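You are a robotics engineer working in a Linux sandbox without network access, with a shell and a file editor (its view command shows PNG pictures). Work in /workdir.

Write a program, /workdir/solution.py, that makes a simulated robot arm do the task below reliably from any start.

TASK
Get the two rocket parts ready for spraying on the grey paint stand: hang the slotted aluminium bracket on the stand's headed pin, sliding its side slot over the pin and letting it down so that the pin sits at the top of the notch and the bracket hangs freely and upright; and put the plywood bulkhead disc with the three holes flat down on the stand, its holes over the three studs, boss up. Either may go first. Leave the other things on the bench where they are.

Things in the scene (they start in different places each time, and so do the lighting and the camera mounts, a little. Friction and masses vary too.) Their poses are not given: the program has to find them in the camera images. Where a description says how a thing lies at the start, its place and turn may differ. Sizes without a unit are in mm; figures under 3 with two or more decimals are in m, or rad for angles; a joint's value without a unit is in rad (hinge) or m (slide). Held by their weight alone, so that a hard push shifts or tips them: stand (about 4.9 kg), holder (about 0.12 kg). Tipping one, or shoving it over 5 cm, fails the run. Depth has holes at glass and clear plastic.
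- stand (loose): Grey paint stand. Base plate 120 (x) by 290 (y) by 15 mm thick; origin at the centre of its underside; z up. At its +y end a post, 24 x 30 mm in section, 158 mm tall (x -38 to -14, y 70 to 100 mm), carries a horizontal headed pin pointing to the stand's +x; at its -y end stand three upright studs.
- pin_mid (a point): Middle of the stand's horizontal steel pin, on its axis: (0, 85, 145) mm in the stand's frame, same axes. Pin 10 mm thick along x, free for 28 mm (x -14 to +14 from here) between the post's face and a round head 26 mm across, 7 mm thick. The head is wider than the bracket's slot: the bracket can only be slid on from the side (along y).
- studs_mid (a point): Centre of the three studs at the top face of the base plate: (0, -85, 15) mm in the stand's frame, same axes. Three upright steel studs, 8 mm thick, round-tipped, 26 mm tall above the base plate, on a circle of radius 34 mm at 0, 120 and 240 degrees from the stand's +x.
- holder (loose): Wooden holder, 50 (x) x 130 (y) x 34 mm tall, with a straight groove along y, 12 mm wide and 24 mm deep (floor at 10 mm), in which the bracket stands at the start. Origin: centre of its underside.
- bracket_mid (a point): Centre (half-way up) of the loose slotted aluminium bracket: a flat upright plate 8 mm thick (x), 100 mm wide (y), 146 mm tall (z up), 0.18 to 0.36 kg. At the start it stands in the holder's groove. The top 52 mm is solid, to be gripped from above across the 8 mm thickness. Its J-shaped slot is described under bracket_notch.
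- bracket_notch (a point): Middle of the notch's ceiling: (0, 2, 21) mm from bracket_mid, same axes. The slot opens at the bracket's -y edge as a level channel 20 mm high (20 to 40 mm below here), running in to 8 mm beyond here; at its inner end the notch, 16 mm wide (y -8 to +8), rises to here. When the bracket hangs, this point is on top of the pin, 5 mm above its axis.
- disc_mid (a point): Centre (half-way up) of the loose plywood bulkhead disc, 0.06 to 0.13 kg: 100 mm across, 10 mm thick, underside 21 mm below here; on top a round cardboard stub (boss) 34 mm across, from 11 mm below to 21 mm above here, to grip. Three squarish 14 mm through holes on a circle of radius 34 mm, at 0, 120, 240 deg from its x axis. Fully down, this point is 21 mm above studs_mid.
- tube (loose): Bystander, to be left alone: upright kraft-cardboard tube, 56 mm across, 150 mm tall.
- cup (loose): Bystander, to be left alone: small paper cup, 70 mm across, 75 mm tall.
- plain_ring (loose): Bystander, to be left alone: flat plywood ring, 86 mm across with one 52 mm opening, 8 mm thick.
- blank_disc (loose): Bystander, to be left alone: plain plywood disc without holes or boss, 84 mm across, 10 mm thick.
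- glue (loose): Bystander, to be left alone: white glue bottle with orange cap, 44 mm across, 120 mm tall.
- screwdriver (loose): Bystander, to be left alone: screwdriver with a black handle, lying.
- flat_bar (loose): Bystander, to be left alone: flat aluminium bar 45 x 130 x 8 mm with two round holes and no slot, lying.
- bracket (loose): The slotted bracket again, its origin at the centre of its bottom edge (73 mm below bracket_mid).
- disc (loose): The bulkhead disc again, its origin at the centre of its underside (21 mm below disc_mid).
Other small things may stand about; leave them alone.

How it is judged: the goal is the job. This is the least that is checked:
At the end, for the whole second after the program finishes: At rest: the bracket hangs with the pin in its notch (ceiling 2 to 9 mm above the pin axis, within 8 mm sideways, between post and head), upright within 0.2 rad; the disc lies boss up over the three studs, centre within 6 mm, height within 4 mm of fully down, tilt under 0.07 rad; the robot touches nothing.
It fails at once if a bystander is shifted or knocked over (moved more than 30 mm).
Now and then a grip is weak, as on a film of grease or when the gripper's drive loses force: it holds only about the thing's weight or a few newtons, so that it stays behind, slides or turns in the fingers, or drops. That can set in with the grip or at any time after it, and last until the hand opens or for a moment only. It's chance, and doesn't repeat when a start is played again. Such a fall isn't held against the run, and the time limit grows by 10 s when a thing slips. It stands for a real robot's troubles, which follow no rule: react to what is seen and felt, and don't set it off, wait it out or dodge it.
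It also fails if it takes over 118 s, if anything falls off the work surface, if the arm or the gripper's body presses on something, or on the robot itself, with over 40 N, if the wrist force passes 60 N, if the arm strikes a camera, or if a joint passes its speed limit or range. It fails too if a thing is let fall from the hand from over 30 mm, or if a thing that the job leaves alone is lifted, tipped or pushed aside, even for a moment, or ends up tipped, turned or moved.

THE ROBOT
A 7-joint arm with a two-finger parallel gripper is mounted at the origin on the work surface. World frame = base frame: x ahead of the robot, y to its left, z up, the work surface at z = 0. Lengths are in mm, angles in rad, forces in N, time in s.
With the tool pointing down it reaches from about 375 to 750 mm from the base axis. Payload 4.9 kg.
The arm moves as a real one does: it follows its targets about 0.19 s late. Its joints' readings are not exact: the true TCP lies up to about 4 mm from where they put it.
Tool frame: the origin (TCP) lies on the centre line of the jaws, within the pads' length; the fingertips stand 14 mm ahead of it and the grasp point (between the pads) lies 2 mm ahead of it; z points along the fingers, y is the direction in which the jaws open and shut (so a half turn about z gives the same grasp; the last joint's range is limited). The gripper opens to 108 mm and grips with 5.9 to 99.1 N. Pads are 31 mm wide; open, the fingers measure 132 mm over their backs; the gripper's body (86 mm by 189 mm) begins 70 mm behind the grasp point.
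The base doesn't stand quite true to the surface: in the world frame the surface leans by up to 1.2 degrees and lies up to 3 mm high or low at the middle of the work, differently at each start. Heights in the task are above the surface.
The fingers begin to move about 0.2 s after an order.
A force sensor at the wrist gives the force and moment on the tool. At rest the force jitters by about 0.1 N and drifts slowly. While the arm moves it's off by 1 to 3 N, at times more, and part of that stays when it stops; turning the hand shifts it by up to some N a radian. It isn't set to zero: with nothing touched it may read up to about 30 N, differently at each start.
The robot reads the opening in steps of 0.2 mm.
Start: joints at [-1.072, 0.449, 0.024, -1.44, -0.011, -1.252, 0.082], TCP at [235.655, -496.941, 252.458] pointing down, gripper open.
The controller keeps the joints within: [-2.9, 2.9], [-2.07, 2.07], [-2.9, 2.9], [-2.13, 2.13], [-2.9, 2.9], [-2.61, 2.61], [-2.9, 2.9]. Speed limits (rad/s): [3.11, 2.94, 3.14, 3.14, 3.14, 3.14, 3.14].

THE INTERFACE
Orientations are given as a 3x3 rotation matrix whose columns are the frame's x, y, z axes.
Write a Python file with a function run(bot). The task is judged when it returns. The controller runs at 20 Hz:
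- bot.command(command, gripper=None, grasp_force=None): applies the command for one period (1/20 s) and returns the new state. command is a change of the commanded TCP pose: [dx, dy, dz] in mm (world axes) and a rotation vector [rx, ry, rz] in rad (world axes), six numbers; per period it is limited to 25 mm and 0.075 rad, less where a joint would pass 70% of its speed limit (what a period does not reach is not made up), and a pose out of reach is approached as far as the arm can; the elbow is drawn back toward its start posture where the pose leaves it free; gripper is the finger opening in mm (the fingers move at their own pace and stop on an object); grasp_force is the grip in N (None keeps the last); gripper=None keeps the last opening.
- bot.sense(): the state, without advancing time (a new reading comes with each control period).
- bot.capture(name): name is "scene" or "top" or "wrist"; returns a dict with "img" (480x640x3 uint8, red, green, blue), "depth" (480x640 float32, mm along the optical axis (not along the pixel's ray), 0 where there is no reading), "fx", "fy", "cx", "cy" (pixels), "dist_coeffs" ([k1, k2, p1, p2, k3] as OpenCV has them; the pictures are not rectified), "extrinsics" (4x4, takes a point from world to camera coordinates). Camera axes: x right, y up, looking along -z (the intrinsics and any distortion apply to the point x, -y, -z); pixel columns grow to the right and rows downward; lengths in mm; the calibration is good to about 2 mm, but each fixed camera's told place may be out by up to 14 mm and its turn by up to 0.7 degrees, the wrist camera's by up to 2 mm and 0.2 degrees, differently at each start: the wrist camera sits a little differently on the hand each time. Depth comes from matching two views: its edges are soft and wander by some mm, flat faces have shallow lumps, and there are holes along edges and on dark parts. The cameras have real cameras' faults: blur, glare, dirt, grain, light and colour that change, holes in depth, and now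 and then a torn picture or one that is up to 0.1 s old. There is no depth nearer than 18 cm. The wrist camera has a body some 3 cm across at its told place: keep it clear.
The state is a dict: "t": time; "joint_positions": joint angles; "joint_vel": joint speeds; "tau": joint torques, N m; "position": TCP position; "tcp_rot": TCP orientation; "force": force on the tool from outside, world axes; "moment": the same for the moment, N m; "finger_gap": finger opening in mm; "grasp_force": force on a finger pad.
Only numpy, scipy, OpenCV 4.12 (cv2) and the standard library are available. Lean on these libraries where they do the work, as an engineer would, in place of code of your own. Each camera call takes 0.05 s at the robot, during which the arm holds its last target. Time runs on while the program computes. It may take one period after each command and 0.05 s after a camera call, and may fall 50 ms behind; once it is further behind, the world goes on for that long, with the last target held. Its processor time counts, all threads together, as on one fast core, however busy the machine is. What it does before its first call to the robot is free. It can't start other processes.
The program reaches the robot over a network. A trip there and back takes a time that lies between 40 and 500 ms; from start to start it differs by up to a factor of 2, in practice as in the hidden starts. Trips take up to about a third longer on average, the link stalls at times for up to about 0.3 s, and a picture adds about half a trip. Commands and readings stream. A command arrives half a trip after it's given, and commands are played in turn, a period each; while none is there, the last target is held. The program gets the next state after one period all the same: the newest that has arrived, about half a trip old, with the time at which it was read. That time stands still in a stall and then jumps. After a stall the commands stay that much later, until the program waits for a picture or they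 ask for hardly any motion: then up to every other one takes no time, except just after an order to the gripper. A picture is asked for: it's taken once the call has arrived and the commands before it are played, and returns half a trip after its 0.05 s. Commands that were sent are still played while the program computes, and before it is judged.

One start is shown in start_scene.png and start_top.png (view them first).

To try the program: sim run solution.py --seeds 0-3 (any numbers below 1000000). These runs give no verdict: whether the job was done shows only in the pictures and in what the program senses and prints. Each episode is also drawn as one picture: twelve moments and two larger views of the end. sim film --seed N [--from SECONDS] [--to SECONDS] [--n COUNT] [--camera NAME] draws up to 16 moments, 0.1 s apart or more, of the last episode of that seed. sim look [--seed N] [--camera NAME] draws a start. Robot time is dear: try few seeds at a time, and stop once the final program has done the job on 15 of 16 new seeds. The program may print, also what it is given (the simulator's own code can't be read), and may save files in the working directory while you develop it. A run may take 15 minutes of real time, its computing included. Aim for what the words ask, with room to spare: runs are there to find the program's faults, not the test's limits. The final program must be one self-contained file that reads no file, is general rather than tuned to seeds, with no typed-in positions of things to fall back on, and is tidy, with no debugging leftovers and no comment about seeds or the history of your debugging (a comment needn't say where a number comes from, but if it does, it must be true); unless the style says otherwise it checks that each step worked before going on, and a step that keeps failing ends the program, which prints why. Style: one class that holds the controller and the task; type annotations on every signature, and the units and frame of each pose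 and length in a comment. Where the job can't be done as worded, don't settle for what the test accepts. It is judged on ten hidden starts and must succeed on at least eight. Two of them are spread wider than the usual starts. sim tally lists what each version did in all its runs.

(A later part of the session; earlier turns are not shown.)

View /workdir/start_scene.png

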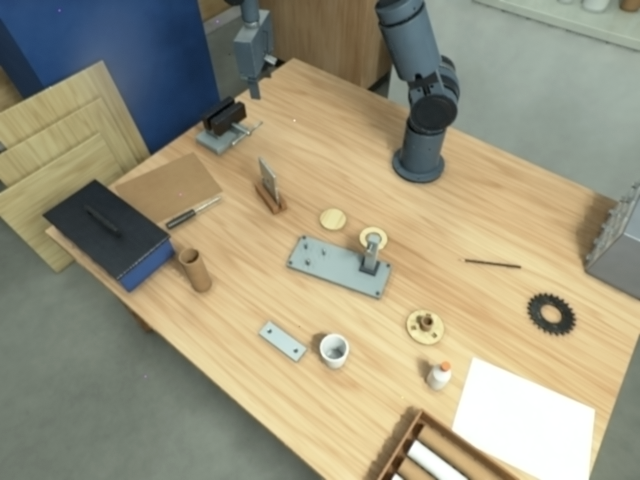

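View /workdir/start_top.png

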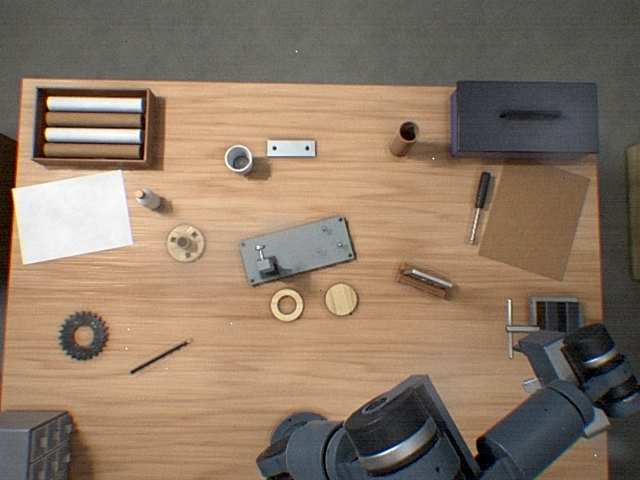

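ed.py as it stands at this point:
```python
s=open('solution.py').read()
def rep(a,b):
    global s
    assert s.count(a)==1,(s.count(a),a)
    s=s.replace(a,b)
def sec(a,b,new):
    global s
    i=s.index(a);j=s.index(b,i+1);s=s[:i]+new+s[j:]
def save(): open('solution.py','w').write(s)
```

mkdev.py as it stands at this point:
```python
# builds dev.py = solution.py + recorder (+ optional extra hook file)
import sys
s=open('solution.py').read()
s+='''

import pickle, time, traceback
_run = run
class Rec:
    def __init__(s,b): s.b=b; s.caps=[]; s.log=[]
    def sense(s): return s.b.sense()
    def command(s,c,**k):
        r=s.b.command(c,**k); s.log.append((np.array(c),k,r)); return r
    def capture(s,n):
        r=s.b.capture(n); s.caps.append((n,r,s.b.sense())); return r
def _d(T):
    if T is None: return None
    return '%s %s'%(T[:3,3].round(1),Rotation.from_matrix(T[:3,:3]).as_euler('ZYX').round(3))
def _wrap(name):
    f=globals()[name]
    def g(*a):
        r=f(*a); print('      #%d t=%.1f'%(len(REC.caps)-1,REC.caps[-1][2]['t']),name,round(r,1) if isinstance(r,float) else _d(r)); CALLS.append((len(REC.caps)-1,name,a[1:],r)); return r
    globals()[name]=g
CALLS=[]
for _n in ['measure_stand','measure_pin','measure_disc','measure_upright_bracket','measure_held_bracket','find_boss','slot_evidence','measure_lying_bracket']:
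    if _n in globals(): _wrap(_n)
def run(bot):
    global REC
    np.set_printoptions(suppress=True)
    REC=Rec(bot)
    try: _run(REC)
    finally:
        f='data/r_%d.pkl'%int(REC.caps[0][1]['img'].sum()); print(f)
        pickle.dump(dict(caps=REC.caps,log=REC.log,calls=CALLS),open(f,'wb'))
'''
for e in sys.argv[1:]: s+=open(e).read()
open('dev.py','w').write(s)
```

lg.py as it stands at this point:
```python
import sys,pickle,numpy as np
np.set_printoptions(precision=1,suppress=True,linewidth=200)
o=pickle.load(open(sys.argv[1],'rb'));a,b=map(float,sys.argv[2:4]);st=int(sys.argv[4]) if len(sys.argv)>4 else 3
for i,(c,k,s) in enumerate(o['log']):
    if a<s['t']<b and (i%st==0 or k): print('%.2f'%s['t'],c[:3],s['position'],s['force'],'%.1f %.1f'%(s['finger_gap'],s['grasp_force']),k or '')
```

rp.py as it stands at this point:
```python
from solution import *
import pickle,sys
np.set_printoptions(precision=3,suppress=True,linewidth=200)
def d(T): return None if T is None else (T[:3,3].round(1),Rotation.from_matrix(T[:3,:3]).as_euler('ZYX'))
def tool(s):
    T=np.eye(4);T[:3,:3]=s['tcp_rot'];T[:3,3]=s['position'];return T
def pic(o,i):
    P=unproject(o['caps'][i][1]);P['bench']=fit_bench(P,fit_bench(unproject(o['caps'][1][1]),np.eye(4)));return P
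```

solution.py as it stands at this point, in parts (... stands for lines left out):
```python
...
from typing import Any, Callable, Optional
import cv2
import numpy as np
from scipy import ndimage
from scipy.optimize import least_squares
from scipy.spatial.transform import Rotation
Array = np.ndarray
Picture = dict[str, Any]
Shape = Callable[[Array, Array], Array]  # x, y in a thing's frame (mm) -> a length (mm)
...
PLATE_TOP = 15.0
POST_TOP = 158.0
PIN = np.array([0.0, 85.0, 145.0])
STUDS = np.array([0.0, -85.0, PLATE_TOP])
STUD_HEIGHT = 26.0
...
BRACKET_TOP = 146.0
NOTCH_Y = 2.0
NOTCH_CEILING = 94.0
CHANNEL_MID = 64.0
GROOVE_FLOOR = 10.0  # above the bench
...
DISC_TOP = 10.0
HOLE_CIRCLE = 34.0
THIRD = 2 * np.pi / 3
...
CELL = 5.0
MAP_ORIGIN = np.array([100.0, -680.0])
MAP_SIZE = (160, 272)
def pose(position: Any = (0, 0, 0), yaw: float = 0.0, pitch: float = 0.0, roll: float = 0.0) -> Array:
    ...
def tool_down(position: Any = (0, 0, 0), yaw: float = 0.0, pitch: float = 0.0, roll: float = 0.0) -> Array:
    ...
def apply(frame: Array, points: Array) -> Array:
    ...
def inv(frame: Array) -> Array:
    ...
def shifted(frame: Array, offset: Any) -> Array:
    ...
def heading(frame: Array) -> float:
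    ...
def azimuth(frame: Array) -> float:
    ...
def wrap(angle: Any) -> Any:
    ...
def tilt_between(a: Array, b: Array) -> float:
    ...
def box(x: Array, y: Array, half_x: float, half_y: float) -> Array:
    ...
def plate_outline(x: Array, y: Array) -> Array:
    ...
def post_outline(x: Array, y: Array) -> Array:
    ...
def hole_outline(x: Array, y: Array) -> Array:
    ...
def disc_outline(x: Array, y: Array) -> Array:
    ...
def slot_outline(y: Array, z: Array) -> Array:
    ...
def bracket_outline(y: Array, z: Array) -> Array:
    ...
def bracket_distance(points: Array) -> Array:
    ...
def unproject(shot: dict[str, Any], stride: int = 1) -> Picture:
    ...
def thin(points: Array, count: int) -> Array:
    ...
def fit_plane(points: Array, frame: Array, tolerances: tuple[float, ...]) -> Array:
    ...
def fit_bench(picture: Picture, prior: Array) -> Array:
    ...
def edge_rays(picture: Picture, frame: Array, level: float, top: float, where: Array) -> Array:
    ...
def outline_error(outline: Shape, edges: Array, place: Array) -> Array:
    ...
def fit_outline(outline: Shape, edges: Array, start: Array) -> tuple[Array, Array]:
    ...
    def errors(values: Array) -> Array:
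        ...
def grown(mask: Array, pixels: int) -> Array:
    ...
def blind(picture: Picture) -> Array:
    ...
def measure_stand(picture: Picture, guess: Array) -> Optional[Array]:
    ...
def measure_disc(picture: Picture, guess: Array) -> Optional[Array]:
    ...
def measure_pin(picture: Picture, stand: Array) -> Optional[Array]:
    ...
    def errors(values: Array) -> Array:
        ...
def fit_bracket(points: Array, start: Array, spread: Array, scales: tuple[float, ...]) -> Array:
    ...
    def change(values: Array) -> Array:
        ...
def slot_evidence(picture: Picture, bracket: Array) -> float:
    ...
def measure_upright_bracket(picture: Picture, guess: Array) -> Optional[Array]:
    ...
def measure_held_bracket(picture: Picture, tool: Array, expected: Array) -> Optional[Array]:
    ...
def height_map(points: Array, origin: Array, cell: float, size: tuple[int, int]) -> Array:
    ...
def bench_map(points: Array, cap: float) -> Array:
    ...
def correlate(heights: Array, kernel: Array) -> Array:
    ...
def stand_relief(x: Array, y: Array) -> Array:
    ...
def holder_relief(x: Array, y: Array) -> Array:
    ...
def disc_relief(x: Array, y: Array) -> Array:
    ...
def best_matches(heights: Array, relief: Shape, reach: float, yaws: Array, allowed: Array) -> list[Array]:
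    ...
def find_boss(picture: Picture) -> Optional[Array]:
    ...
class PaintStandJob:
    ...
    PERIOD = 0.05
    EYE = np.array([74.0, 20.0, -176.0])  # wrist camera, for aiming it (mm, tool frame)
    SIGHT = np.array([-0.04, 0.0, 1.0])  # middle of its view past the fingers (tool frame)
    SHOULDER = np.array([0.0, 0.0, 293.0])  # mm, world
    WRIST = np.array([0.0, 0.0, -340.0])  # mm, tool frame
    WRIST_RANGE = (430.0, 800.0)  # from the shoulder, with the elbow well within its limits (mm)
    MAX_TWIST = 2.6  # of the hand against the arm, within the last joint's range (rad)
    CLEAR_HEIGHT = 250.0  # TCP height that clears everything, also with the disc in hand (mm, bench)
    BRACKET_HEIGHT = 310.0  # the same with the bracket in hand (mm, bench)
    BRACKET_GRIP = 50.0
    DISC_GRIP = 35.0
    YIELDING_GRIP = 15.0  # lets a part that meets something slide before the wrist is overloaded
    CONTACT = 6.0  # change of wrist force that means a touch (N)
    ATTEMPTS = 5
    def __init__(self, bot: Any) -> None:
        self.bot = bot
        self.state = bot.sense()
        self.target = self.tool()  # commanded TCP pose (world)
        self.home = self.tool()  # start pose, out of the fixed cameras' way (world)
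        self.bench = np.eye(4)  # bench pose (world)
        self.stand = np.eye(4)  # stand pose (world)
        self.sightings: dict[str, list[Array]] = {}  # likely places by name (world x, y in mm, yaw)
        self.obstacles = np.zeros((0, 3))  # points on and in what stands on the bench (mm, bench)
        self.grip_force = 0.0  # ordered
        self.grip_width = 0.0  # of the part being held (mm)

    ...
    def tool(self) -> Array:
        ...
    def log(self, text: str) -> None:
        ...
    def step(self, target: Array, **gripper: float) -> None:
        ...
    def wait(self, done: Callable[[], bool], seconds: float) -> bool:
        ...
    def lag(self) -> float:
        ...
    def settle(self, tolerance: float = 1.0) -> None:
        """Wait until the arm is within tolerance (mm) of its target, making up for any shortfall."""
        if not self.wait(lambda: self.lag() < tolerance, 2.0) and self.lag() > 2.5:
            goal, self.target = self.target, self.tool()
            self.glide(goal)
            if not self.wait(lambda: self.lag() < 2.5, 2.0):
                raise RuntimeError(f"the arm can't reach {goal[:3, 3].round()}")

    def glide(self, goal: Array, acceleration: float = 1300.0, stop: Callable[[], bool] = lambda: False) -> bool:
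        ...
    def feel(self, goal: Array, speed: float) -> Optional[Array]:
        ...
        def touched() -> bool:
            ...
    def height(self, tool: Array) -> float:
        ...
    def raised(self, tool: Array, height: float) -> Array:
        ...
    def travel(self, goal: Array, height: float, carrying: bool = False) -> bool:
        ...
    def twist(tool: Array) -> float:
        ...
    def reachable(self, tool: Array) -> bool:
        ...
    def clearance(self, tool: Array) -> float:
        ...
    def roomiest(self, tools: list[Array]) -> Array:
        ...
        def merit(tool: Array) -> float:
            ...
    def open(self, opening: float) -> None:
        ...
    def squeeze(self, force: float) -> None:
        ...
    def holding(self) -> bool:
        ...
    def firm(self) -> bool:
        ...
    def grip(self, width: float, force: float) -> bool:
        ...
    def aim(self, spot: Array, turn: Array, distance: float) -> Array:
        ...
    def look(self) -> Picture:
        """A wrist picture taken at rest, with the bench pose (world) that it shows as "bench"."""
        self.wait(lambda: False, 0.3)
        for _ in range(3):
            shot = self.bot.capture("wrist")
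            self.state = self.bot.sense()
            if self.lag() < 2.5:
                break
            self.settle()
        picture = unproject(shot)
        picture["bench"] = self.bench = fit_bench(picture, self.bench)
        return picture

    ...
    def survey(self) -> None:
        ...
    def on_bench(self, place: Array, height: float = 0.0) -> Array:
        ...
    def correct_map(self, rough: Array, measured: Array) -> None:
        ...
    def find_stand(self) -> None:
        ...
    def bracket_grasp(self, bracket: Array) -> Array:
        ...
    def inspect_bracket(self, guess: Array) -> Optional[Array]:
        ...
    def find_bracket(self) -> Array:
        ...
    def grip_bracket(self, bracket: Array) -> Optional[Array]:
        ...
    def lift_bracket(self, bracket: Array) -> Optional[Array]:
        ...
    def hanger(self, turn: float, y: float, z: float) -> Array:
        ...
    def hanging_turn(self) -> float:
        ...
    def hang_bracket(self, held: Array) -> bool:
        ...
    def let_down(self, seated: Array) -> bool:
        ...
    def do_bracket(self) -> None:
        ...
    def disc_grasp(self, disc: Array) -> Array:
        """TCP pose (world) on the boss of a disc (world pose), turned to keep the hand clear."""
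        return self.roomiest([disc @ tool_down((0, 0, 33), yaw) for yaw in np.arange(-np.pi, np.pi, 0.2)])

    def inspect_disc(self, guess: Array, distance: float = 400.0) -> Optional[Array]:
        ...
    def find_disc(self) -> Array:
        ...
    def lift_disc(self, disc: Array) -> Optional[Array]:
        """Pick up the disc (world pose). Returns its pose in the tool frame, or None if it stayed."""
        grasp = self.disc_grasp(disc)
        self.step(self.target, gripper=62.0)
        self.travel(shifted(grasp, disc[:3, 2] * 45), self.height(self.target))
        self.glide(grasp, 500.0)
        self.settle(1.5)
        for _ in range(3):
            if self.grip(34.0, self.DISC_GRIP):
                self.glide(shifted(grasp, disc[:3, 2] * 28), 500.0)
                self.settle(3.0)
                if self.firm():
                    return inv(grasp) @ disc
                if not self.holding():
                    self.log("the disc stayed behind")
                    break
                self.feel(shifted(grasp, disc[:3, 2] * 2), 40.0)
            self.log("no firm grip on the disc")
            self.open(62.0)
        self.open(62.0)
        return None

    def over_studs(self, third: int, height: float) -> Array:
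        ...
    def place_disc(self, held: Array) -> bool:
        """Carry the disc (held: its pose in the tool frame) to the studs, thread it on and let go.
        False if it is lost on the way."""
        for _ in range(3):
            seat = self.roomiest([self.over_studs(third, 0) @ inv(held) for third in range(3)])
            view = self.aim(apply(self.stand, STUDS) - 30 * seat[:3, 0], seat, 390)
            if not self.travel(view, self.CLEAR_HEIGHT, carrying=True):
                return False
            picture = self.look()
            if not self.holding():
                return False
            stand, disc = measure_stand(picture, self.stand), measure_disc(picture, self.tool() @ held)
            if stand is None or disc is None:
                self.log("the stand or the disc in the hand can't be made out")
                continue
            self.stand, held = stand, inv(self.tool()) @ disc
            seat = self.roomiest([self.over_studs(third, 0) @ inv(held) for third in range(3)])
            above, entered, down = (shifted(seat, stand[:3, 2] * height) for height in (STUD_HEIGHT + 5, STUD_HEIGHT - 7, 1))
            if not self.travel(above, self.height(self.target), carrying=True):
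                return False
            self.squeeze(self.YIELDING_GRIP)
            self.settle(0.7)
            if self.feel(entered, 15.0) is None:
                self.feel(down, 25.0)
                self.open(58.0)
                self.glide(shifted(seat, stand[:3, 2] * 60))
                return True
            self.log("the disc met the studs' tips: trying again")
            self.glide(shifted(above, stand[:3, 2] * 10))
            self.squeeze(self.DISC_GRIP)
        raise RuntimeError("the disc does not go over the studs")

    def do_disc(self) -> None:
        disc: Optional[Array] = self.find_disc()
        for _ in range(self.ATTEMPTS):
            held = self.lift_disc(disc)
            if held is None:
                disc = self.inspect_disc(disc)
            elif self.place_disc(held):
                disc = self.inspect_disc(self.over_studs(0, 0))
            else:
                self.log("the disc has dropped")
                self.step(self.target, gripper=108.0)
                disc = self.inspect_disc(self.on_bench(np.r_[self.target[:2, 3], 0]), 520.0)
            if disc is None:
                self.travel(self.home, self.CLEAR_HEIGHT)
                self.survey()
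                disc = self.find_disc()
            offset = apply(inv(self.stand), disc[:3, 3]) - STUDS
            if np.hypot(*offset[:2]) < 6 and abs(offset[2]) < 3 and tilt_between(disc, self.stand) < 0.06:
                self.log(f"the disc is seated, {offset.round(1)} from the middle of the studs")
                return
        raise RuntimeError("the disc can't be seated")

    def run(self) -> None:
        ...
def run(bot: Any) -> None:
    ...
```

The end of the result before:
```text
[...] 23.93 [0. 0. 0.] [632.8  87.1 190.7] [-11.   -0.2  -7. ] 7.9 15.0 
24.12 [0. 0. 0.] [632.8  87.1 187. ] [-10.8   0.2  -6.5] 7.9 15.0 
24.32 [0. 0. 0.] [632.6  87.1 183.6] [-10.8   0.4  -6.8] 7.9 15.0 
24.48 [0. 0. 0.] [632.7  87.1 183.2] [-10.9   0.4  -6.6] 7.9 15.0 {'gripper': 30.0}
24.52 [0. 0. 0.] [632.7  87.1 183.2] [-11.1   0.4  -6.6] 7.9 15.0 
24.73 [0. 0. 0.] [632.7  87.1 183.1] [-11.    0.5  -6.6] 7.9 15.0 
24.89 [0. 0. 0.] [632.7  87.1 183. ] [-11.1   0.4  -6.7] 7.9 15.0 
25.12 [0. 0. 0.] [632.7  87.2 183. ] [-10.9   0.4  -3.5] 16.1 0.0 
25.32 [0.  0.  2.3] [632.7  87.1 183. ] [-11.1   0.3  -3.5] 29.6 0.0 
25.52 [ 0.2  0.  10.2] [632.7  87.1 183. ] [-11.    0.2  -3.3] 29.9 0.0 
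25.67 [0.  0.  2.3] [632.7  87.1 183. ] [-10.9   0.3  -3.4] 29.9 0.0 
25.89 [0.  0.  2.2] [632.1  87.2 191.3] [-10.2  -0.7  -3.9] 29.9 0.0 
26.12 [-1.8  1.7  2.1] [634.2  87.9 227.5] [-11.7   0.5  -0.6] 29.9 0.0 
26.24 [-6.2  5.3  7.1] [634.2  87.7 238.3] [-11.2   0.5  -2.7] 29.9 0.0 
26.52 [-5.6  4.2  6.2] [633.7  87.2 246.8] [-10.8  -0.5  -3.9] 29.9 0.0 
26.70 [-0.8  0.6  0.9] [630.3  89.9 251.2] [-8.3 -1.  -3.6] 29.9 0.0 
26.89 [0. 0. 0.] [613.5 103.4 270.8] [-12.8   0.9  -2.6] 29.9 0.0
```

```bash
cd /workdir; python3 - <<'E'
from ed import *
rep("tool_down((0, 0, 33), yaw)","tool_down((0, 0, STUD_HEIGHT + 17), yaw)")
rep('''"""TCP pose (world) on the boss of a disc (world pose), turned to keep the hand clear."""''','''"""TCP pose (world) on the boss of a disc (world pose), turned to keep the hand clear. The
        fingertips stay higher than the studs will stand out of the seated disc."""''')
rep("self.open(58.0)","self.open(50.0)")
rep("self.glide(shifted(grasp, disc[:3, 2] * 28), 500.0)","self.glide(shifted(grasp, disc[:3, 2] * (STUD_HEIGHT + 2)), 500.0)")
rep('''            goal, self.target = self.target, self.tool()
''','''            goal, self.target = self.target, self.tool()
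            if np.linalg.norm(self.state["force"] - self.free_force) > 2 * self.CONTACT:
                raise RuntimeError(f"something is in the arm's way at {goal[:3, 3].round()}")
''')
rep('''        self.grip_force = 0.0  # ordered
''','''        self.picture: Picture = {}  # the latest from the wrist camera
        self.free_force = np.array(self.state["force"])  # wrist reading with nothing touched (N, world)
        self.grip_force = 0.0  # ordered
''')
rep('''        picture = unproject(shot)
        picture["bench"] = self.bench = fit_bench(picture, self.bench)
        return picture
''','''        self.free_force = np.array(self.state["force"])
        self.picture = unproject(shot)
        self.picture["bench"] = self.bench = fit_bench(self.picture, self.bench)
        return self.picture
''')
rep('''            offset = apply(inv(self.stand), disc[:3, 3]) - STUDS
''','''            stand = measure_stand(self.picture, self.stand)
            self.stand = self.stand if stand is None else stand
            offset = apply(inv(self.stand), disc[:3, 3]) - STUDS
''')
save()
E
python3 mkdev.py; sim run dev.py --seeds 5-8
```

```text
seed 5: ran (61.93 s, 1.02 s of it while the program computed)
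  peaks (forces smoothed over 0.04 s; joint_speed as a share of its limit): {'wrist_N': 15.32, 'joint_speed': 0.6}
  printed:
          #2 t=6.6 measure_stand [659.1  76.   -4. ] [-0.128  0.008  0.017]
          #2 t=6.6 measure_pin [659.8  75.9  -3.8] [-0.128  0.008  0.017]
          #3 t=10.3 measure_upright_bracket [574.6 298.3  10.6] [-0.179  0.003  0.003]
          #3 t=10.3 slot_evidence 10.4
          #3 t=10.3 slot_evidence 0.2
          #4 t=16.0 measure_held_bracket [ 44.8   0.6 120.3] [-1.571 -0.     2.806]
          #5 t=19.3 measure_pin [656.9  75.9  -3.9] [-0.128  0.008  0.017]
          #5 t=19.3 measure_held_bracket [ 43.4   0.6 118.1] [-1.571  0.     2.804]
          #6 t=30.4 measure_upright_bracket [670.5 159.8  53.6] [-0.128  0.003  0.041]
          #6 t=30.4 slot_evidence 10.0
          #6 t=30.4 slot_evidence -2.1
      30.4 s  the bracket hangs: notch at [1.8 0.6 5. ] from the pin, tilt 0.025
          #7 t=34.5 find_boss [ 475.5 -351.6  -11.9] [0.    0.005 0.02 ]
          #7 t=34.5 measure_disc [ 476.3 -351.1  -10.7] [-0.212  0.011  0.02 ]
          #8 t=48.9 measure_stand [658.3  77.9  -2.9] [-0.128  0.007  0.021]
          #8 t=48.9 measure_disc [622.2 -99.5 179.6] [-2.21   0.009 -0.016]
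          #9 t=60.2 find_boss [649.1  -7.2   9.7] [0.    0.005 0.019]
          #9 t=60.2 measure_disc [649.1  -6.7   9.9] [-0.123  0.006  0.017]
          #9 t=60.2 measure_stand [658.7  77.7  -3.6] [-0.125  0.007  0.019]
      60.2 s  the disc is seated, [1.  0.3 0.1] from the middle of the studs
    data/r_85693562.pkl
seed 6: ran (59.42 s, 1.36 s of it while the program computed)
  peaks (forces smoothed over 0.04 s; joint_speed as a share of its limit): {'wrist_N': 3.29, 'joint_speed': 0.56}
  printed:
          #2 t=6.1 measure_stand [ 679.  -112.1   -1.6] [-0.068  0.02   0.006]
          #2 t=6.1 measure_pin [ 679.6 -112.4   -1.6] [-0.068  0.02   0.006]
          #3 t=10.2 measure_upright_bracket [656.2 256.3   9.8] [-0.547  0.01  -0.013]
          #3 t=10.2 slot_evidence 10.3
          #3 t=10.2 slot_evidence -3.6
          #4 t=15.9 measure_held_bracket [ 46.4   0.5 119.8] [-1.571  0.     2.801]
          #5 t=19.8 measure_pin [ 679.  -111.5   -1.2] [-0.068  0.02   0.006]
          #5 t=19.8 measure_held_bracket [ 45.1   0.2 119.4] [-1.571  0.     2.802]
          #6 t=31.2 measure_upright_bracket [686.4 -26.6  54.6] [-0.074  0.014  0.016]
          #6 t=31.2 slot_evidence 11.1
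          #6 t=31.2 slot_evidence -2.5
      31.2 s  the bracket hangs: notch at [-0.1  1.6  4.3] from the pin, tilt 0.012
          #7 t=34.5 find_boss [ 502.2 -369.4   -0.7] [-0.     0.018  0.006]
          #7 t=34.5 measure_disc [ 503.3 -369.     0.2] [0.302 0.017 0.008]
          #8 t=45.3 measure_stand [ 679.  -111.4   -1.4] [-0.071  0.019  0.006]
          #8 t=45.3 measure_disc [ 623.1 -125.5  186.6] [ 2.038 -0.017  0.019]
          #9 t=57.6 find_boss [ 673.7 -197.5   13. ] [-0.     0.019  0.008]
          #9 t=57.6 measure_disc [ 673.7 -196.1   13.3] [-0.085  0.019  0.006]
          #9 t=57.6 measure_stand [ 678.8 -112.4   -1.1] [-0.071  0.02   0.006]
      57.6 s  the disc is seated, [ 0.5  1.3 -0.1] from the middle of the studs
    data/r_99980046.pkl
seed 7: ran (65.16 s, 1.03 s of it while the program computed)
  peaks (forces smoothed over 0.04 s; joint_speed as a share of its limit): {'wrist_N': 6.88, 'joint_speed': 0.65}
  printed:
          #2 t=6.5 measure_stand [678.5  12.7   3.3] [-0.159  0.001  0.017]
          #2 t=6.5 measure_pin [679.3  12.3   2.5] [-0.159  0.001  0.017]
          #3 t=10.0 measure_upright_bracket [ 514.1 -338.3    6.1] [-0.058 -0.01   0.02 ]
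          #3 t=10.0 slot_evidence 9.7
          #3 t=10.0 slot_evidence 1.8
          #4 t=15.7 measure_held_bracket [ 48.6  -0.4 121.8] [-1.571 -0.     2.798]
          #5 t=22.2 measure_pin [676.6  13.9   2.2] [-0.159  0.001  0.017]
          #5 t=22.2 measure_held_bracket [ 47.8  -0.7 119.4] [-1.571  0.     2.796]
          #7 t=37.1 measure_upright_bracket [688.6  90.9  59.5] [2.984 0.002 0.044]
          #7 t=37.1 slot_evidence 10.2
          #7 t=37.1 slot_evidence -0.0
      37.1 s  the bracket hangs: notch at [-0.6 -2.3  4.9] from the pin, tilt 0.061
          #8 t=39.8 find_boss [503.7 377.5   6.7] [ 0.    -0.005  0.016]
          #8 t=39.8 measure_disc [503.8 376.8   7.7] [-0.479  0.004  0.013]
          #9 t=53.3 measure_stand [679.1  12.6   2.9] [-0.155  0.001  0.02 ]
          #9 t=53.3 measure_disc [694.4  20.6 189. ] [ 1.951 -0.214 -0.107]
          #10 t=63.5 find_boss [665.5 -74.8  16.1] [ 0.    -0.003  0.02 ]
          #10 t=63.5 measure_disc [665.8 -73.8  16.3] [-0.175  0.001  0.019]
          #10 t=63.5 measure_stand [678.9  12.5   3.1] [-0.156  0.001  0.02 ]
      63.5 s  the disc is seated, [ 0.4 -2.  -0.1] from the middle of the studs
    data/r_73110270.pkl
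seed 8: ran (56.1 s, 1.42 s of it while the program computed)
  peaks (forces smoothed over 0.04 s; joint_speed as a share of its limit): {'wrist_N': 31.82, 'joint_speed': 0.66}
  printed:
          #2 t=5.6 measure_stand [494.6  -7.5  -1.4] [0.175 0.012 0.001]
          #2 t=5.6 measure_pin [495.1  -8.2  -1.3] [0.175 0.012 0.001]
          #3 t=9.5 measure_upright_bracket [579.3 263.5   7.6] [-0.139  0.009 -0.005]
          #3 t=9.5 slot_evidence 10.5
          #3 t=9.5 slot_evidence -1.1
          #4 t=14.6 measure_held_bracket [ 46.3  -0.7 120.5] [-1.571 -0.     2.805]
          #5 t=18.2 measure_pin [495.   -7.8  -1. ] [0.175 0.012 0.001]
          #5 t=18.2 measure_held_bracket [ 45.3  -1.  117.9] [-1.571 -0.     2.804]
          #6 t=29.6 measure_upright_bracket [479.7  75.4  55.1] [ 0.159  0.012 -0.002]
          #6 t=29.6 slot_evidence 10.2
          #6 t=29.6 slot_evidence -1.8
      29.6 s  the bracket hangs: notch at [-1.2  1.9  5.1] from the pin, tilt 0.003
          #7 t=32.7 find_boss [ 372.8 -299.5   -1.1] [-0.     0.013  0.002]
          #7 t=32.7 measure_disc [ 371.  -298.6   -0.1] [0.258 0.013 0.007]
          #8 t=43.1 measure_stand [495.2  -7.9  -1.5] [0.172 0.013 0.001]
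          #8 t=43.1 measure_disc [441.5 -31.9 185.7] [ 2.27  -0.007  0.01 ]
          #9 t=54.5 find_boss [509.8 -92.2  13.3] [-0.     0.013 -0.002]
          #9 t=54.5 measure_disc [509.7 -91.5  13.4] [ 0.176  0.013 -0.002]
          #9 t=54.5 measure_stand [494.7  -8.1  -1.6] [ 0.175  0.013 -0.   ]
      54.5 s  the disc is seated, [ 0.   0.2 -0. ] from the middle of the studs
    data/r_114310525.pkl
seed 5 drawn, picture: /workdir/pics/film_18_5.png
seed 6 drawn, picture: /workdir/pics/film_18_6.png
seed 7 drawn, picture: /workdir/pics/film_18_7.png
seed 8 drawn, picture: /workdir/pics/film_18_8.png
4 run
```

```bash
cd /workdir; cat > pk.py <<'E'
import sys,pickle,numpy as np
from scipy.ndimage import median_filter
np.set_printoptions(precision=1,suppress=True,linewidth=200)
for f in sys.argv[1:]:
    o=pickle.load(open(f,'rb'));S=[s for _,_,s in o['log']];F=np.array([s['force'] for s in S]);D=F-median_filter(F,(121,1));n=np.linalg.norm(D,axis=1);last=-9
    print(f, 'q max',np.abs([s['joint_positions'] for s in S]).max(0).round(2).tolist())
    for i in np.where(n>5.5)[0]:
        if n[i]==n[max(0,i-15):i+15].max(): print('  %.2f'%S[i]['t'],D[i],S[i]['position'],S[i]['finger_gap'],round(S[i]['grasp_force'],1))
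E
python3 pk.py data/r_85693562.pkl data/r_99980046.pkl data/r_73110270.pkl data/r_114310525.pkl; python3 lg.py data/r_73110270.pkl 42 54 4;  python3 lg.py data/r_114310525.pkl 24 27 2
cat > hb.py <<'E'
from rp import *
ims=[]
for f in sys.argv[1:]:
  o=pickle.load(open(f,'rb'))
  for i,n,a,r in o['calls']:
    if n!='measure_held_bracket':continue
    P=pic(o,i);H=measure_held_bracket(P,*a);print(d(H))
    L=apply(inv(a[0]@H),P['points'][P['valid']]);L=L[abs(L[:,0])<3];L[:,1]=-abs(L[:,1])
    yy,zz=np.meshgrid(np.arange(-60,-20,.125),np.arange(110,-15,-.125));im=np.dstack([(bracket_outline(yy,zz)<0)*60]*3).astype(np.uint8)
    for q in L: cv2.circle(im,(int((q[1]+60)*8),int((110-q[2])*8)),1,(0,255,255))
    ims.append(im)
cv2.imwrite('pics/a.png',np.hstack(ims))
E
python3 hb.py data/r_85693562.pkl data/r_73110270.pkl data/r_114310525.pkl
```

View /workdir/pics/a.png

View /workdir/pics/film_18_7.png

```text
data/r_85693562.pkl q max [1.12, 0.83, 0.57, 1.65, 0.3, 1.44, 2.79]
  27.26 [-2.7 -1.1 15.7] [670.2 156.7 181.5] 7.866 15.0
data/r_99980046.pkl q max [1.07, 0.94, 0.39, 1.67, 0.24, 1.61, 2.81]
data/r_73110270.pkl q max [1.07, 0.93, 0.54, 1.73, 0.58, 2.01, 1.85]
  53.95 [-0.5 -3.8  7. ] [693.2  10.7 231.8] 32.661 35.0
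data/r_114310525.pkl q max [1.07, 0.63, 0.31, 1.98, 0.34, 1.37, 2.81]
  26.92 [-0.6 -0.3  6.8] [480.8  78.  181.9] 7.866 15.0
  50.93 [-3.4  1.9 33.5] [512.  -93.1  61.4] 32.832 15.0
42.15 [0. 0. 0.] [504.4 376.2  92.3] [  0.2 -10.7   1.5] 62.1 0.0 
42.38 [0. 0. 0.] [503.8 376.1  71.1] [  0.6 -10.1   1.3] 62.1 0.0 
42.53 [0. 0. 0.] [503.3 376.   57.1] [ -0.5 -10.7   0.1] 62.1 0.0 
42.79 [0. 0. 0.] [503.7 376.3  51.4] [ -0.5 -10.1   0.8] 62.1 0.0 
42.84 [0. 0. 0.] [503.7 376.3  51.3] [ -0.7 -10.4   1. ] 62.1 0.0 {'gripper': 0.0, 'grasp_force': 35.0}
42.99 [0. 0. 0.] [503.5 376.1  50.9] [ -0.5 -10.4   0.8] 62.1 0.0 
43.12 [0. 0. 0.] [503.4 376.   50.6] [ -0.6 -10.4   1. ] 62.1 0.0 
43.33 [0. 0. 0.] [503.6 376.2  50.7] [ -0.5 -10.3   0.8] 62.1 0.0 
43.36 [0. 0. 0.] [503.6 376.3  50.7] [ -0.6 -10.2   0.8] 62.1 0.0 
43.69 [0. 0. 0.] [503.8 376.3  50.7] [ -0.6 -10.2   0.6] 49.8 0.0 
43.95 [-0.  -0.   0.9] [503.8 376.4  50.7] [ -0.6 -10.3   0.9] 32.7 35.0 
44.08 [-0.  -0.1  4.3] [503.8 376.4  50.7] [ -0.6 -10.3   0.8] 32.7 35.0 
44.35 [-0.  -0.   1.9] [503.8 376.4  50.7] [ -0.4 -10.2   0.7] 32.7 35.0 
44.57 [0. 0. 0.] [503.7 376.3  50.7] [ -0.3 -10.2   0.6] 32.7 35.0 
44.73 [0. 0. 0.] [503.6 376.2  50.7] [ -0.5 -10.2  -0.5] 32.7 35.0 
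44.99 [0. 0. 0.] [503.2 375.8  59.3] [-0.1 -9.6 -2. ] 32.7 35.0 
45.18 [0. 0. 0.] [504.  376.3  73.7] [  0.2 -10.   -0.3] 32.7 35.0 
45.38 [0. 0. 1.] [503.7 376.   78. ] [ -0.4 -10.2  -0.1] 32.7 35.0 
45.55 [0.  0.  8.6] [503.5 375.9  78.3] [ -0.2 -10.3  -0.3] 32.7 35.0 
45.79 [ 0.   0.  14.7] [503.6 375.9  78.6] [ -0.2 -10.1  -0.4] 32.7 35.0 
45.99 [ 0.   0.  13.7] [503.6 375.9  78.8] [ -0.2 -10.   -0.1] 32.7 35.0 
46.08 [0.  0.  6.5] [503.3 375.7  80. ] [  0.4 -10.2  -0.7] 32.7 35.0 
46.38 [0.  0.  0.2] [503.4 375.8 117.6] [  0.1 -10.2   0.4] 32.7 35.0 
46.57 [ 0.1 -0.1 -0. ] [504.1 376.5 169.4] [ 0.8 -9.7 -0.7] 32.7 35.0 
46.77 [ 0.3 -0.3 -0. ] [504.1 377.2 222.7] [  1.  -10.6   0.4] 32.7 35.0 
46.98 [ 0.7 -0.7 -0. ] [503.8 376.8 252.9] [ -0.9 -10.8   0.2] 32.7 35.0 
47.19 [ 1.2 -1.2 -0. ] [503.4 375.9 257. ] [ -0.4 -10.5   0. ] 32.7 35.0 
47.30 [ 1.7 -1.7 -0. ] [503.6 375.8 257.5] [ -0.4 -10.2   0.6] 32.7 35.0 
47.59 [ 2.2 -2.3 -0. ] [505.9 373.8 258.6] [ -0.2 -10.3  -0.5] 32.7 35.0 
47.76 [ 2.7 -3.  -0. ] [508.3 371.4 258.2] [-0.1 -9.9 -0.6] 32.7 35.0 
47.98 [ 3.1 -3.6 -0.1] [513.5 366.2 258. ] [ -0.9 -10.6  -0.8] 32.7 35.0 
48.19 [ 3.4 -4.3 -0.1] [521.1 358.5 257.8] [-1.1 -9.2  0.5] 32.7 35.0 
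48.38 [ 3.6 -4.9 -0.1] [529.7 349.3 257.7] [-1.6 -9.1  0.2] 32.7 35.0 
48.60 [ 3.7 -5.5 -0.1] [541.6 336.  257.4] [ -1.8 -10.8   0.1] 32.7 35.0 
48.76 [ 3.7 -5.9 -0.1] [551.3 324.5 257.2] [ 0.8 -9.2 -0.7] 32.7 35.0 
48.92 [ 3.5 -6.3 -0.1] [559.5 314.5 257.1] [-2.4 -9.9 -1.2] 32.7 35.0 
49.08 [ 3.3 -6.5 -0.1] [569.3 301.9 257. ] [-1.3 -8.7 -1.3] 32.7 35.0 
49.37 [ 2.9 -6.5 -0.1] [590.6 271.9 256.4] [ 1.2 -8.6 -0.2] 32.7 35.0 
49.58 [ 2.6 -6.4 -0.1] [605.9 247.8 256.1] [-0.2 -7.   0.1] 32.7 35.0 
49.74 [ 2.2 -6.1 -0.1] [617.8 227.3 255.8] [ 1.7 -5.7 -0.4] 32.7 35.0 
49.99 [ 1.8 -5.7 -0.1] [634.6 195.3 255.4] [ 2.5 -6.5 -0.3] 32.7 35.0 
50.19 [ 1.4 -5.1 -0.1] [646.6 169.2 255. ] [ 0.4 -7.7  1.6] 32.7 35.0 
50.27 [ 1.1 -4.4 -0.1] [651.1 158.4 254.9] [ 2.2 -6.3  1.1] 32.7 35.0 
50.59 [ 0.8 -3.6 -0. ] [666.1 118.7 254.4] [ 1.7 -5.   0.9] 32.7 35.0 
50.77 [ 0.6 -2.8 -0. ] [672.6  98.4 254.1] [ 2.8 -8.2 -1.1] 32.7 35.0 
50.98 [ 0.4 -2.  -0. ] [679.1  75.4 253.9] [ 2.2 -9.3 -1.6] 32.7 35.0 
51.08 [ 0.2 -1.3 -0. ] [681.6  65.4 253.9] [ 4.  -8.5 -1.8] 32.7 35.0 
51.37 [ 0.1 -0.6 -0. ] [686.9  43.1 253.6] [ 3.  -8.3 -0.8] 32.7 35.0 
51.51 [ 0.  -0.2 -0. ] [688.7  34.1 253.5] [ 1.3 -9.1 -0.3] 32.7 35.0 
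51.76 [ 0. -0. -0.] [690.7  22.2 252.3] [ 2.6 -9.4  0.1] 32.7 35.0 
51.98 [ 0.  0. -5.] [692.4  15.9 253. ] [ 2.7 -9.4  0.5] 32.7 35.0 
52.17 [ 0.   0.  -0.4] [692.8  13.1 253.3] [ 2.3 -9.  -0.9] 32.7 35.0 
52.39 [0. 0. 0.] [693.   11.8 253.3] [ 2.5 -9.5 -0.1] 32.7 35.0 
53.56 [-0.3 -1.2 -0. ] [693.2  10.7 231.8] [  1.9 -12.9   6.7] 32.7 35.0 
53.73 [-2.4 -8.2 -0.2] [693.2  10.7 231.8] [  2.1 -13.    6.7] 32.7 35.0 
53.95 [-3.2 -9.  -0.2] [693.2  10.7 231.8] [  2.  -13.    6.8] 32.7 35.0 
24.07 [-0. -0. -1.] [481.1  78.  206.9] [-0.9  0.8  4.1] 7.9 50.0 
24.19 [-0. -0. -1.] [481.1  77.9 206.9] [-0.9  0.9  4.1] 7.9 15.0 
24.28 [-0. -0. -1.] [481.1  78.  206.7] [-0.7  0.9  4.4] 7.9 15.0 
24.41 [-0. -0. -1.] [481.2  77.9 205.5] [-1.1  1.1  4.2] 7.9 15.0 
24.48 [-0. -0. -1.] [481.1  77.8 204.1] [-0.5  1.   4.6] 7.9 15.0 
24.58 [-0. -0. -1.] [481.   77.7 202. ] [-0.8  1.   3.7] 7.9 15.0 
24.62 [-0. -0. -1.] [480.9  77.7 201. ] [-0.6  1.5  4.1] 7.9 15.0 
24.82 [-0. -0. -1.] [480.9  77.8 197.1] [-1.1  0.6  4.4] 7.9 15.0 
24.88 [-0. -0. -1.] [480.9  77.8 196. ] [-0.5  0.7  4.8] 7.9 15.0 
25.02 [0. 0. 0.] [480.8  77.9 193.3] [-0.1  1.2  4.3] 7.9 15.0 
25.11 [0. 0. 0.] [480.9  77.9 191.9] [-0.3  0.7  3.9] 7.9 15.0 
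25.21 [0. 0. 0.] [480.8  77.9 189.9] [-1.1  0.8  4.2] 7.9 15.0 
25.28 [0. 0. 0.] [480.8  77.9 188.4] [-0.1  1.   4.6] 7.9 15.0 
25.40 [0. 0. 0.] [480.8  77.9 186.1] [-0.1  0.9  5.5] 7.9 15.0 
25.50 [0. 0. 0.] [480.8  78.  184.4] [-1.   1.4  7.8] 7.9 15.0 
25.62 [0. 0. 0.] [480.7  77.9 182.8] [-1.3  0.9  8.2] 7.9 15.0 
25.71 [0. 0. 0.] [480.7  77.9 182.4] [-1.1  0.8  8.4] 7.9 15.0 
25.80 [0. 0. 0.] [480.7  78.  182.2] [-1.3  0.7  8.3] 7.9 15.0 
25.92 [0. 0. 0.] [480.7  78.  182.1] [-1.3  0.6  8.2] 7.9 15.0 
25.98 [0. 0. 0.] [480.7  78.  182.1] [-1.3  0.6  8.5] 7.9 15.0 
26.06 [0. 0. 0.] [480.7  78.  182.1] [-1.5  0.3  9.1] 7.9 15.0 
26.06 [0. 0. 0.] [480.7  78.  182.1] [-1.5  0.3  9.1] 7.9 15.0 
26.31 [0. 0. 0.] [480.8  78.  182. ] [-1.4  0.2 10.3] 7.9 15.0 
26.37 [0. 0. 0.] [480.8  78.  182. ] [-1.4  0.3 10.7] 7.9 15.0 {'gripper': 30.0}
26.42 [0. 0. 0.] [480.8  78.  182. ] [-1.4  0.3 11.1] 7.9 15.0 
26.48 [0. 0. 0.] [480.8  78.  182. ] [-1.4  0.4 11.4] 7.9 15.0 
26.59 [0. 0. 0.] [480.8  78.  182. ] [-1.4  0.5 12.1] 7.9 15.0 
26.69 [0. 0. 0.] [480.8  78.  182. ] [-1.4  0.5 12.5] 7.9 15.0 
26.82 [0. 0. 0.] [480.8  78.  181.9] [-1.4  0.4 13. ] 7.9 15.0 
26.92 [0. 0. 0.] [480.8  78.  181.9] [-1.6  0.5 13.3] 7.9 15.0 
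(array([ 44.8,   0.6, 120.3]), array([-1.571, -0.   ,  2.806]))
(array([ 43.4,   0.6, 118.1]), array([-1.571,  0.   ,  2.804]))
(array([ 48.6,  -0.4, 121.8]), array([-1.571, -0.   ,  2.798]))
(array([ 47.8,  -0.7, 119.4]), array([-1.571,  0.   ,  2.796]))
(array([ 46.3,  -0.7, 120.5]), array([-1.571, -0.   ,  2.805]))
(array([ 45.3,  -1. , 117.9]), array([-1.571, -0.   ,  2.804]))
```

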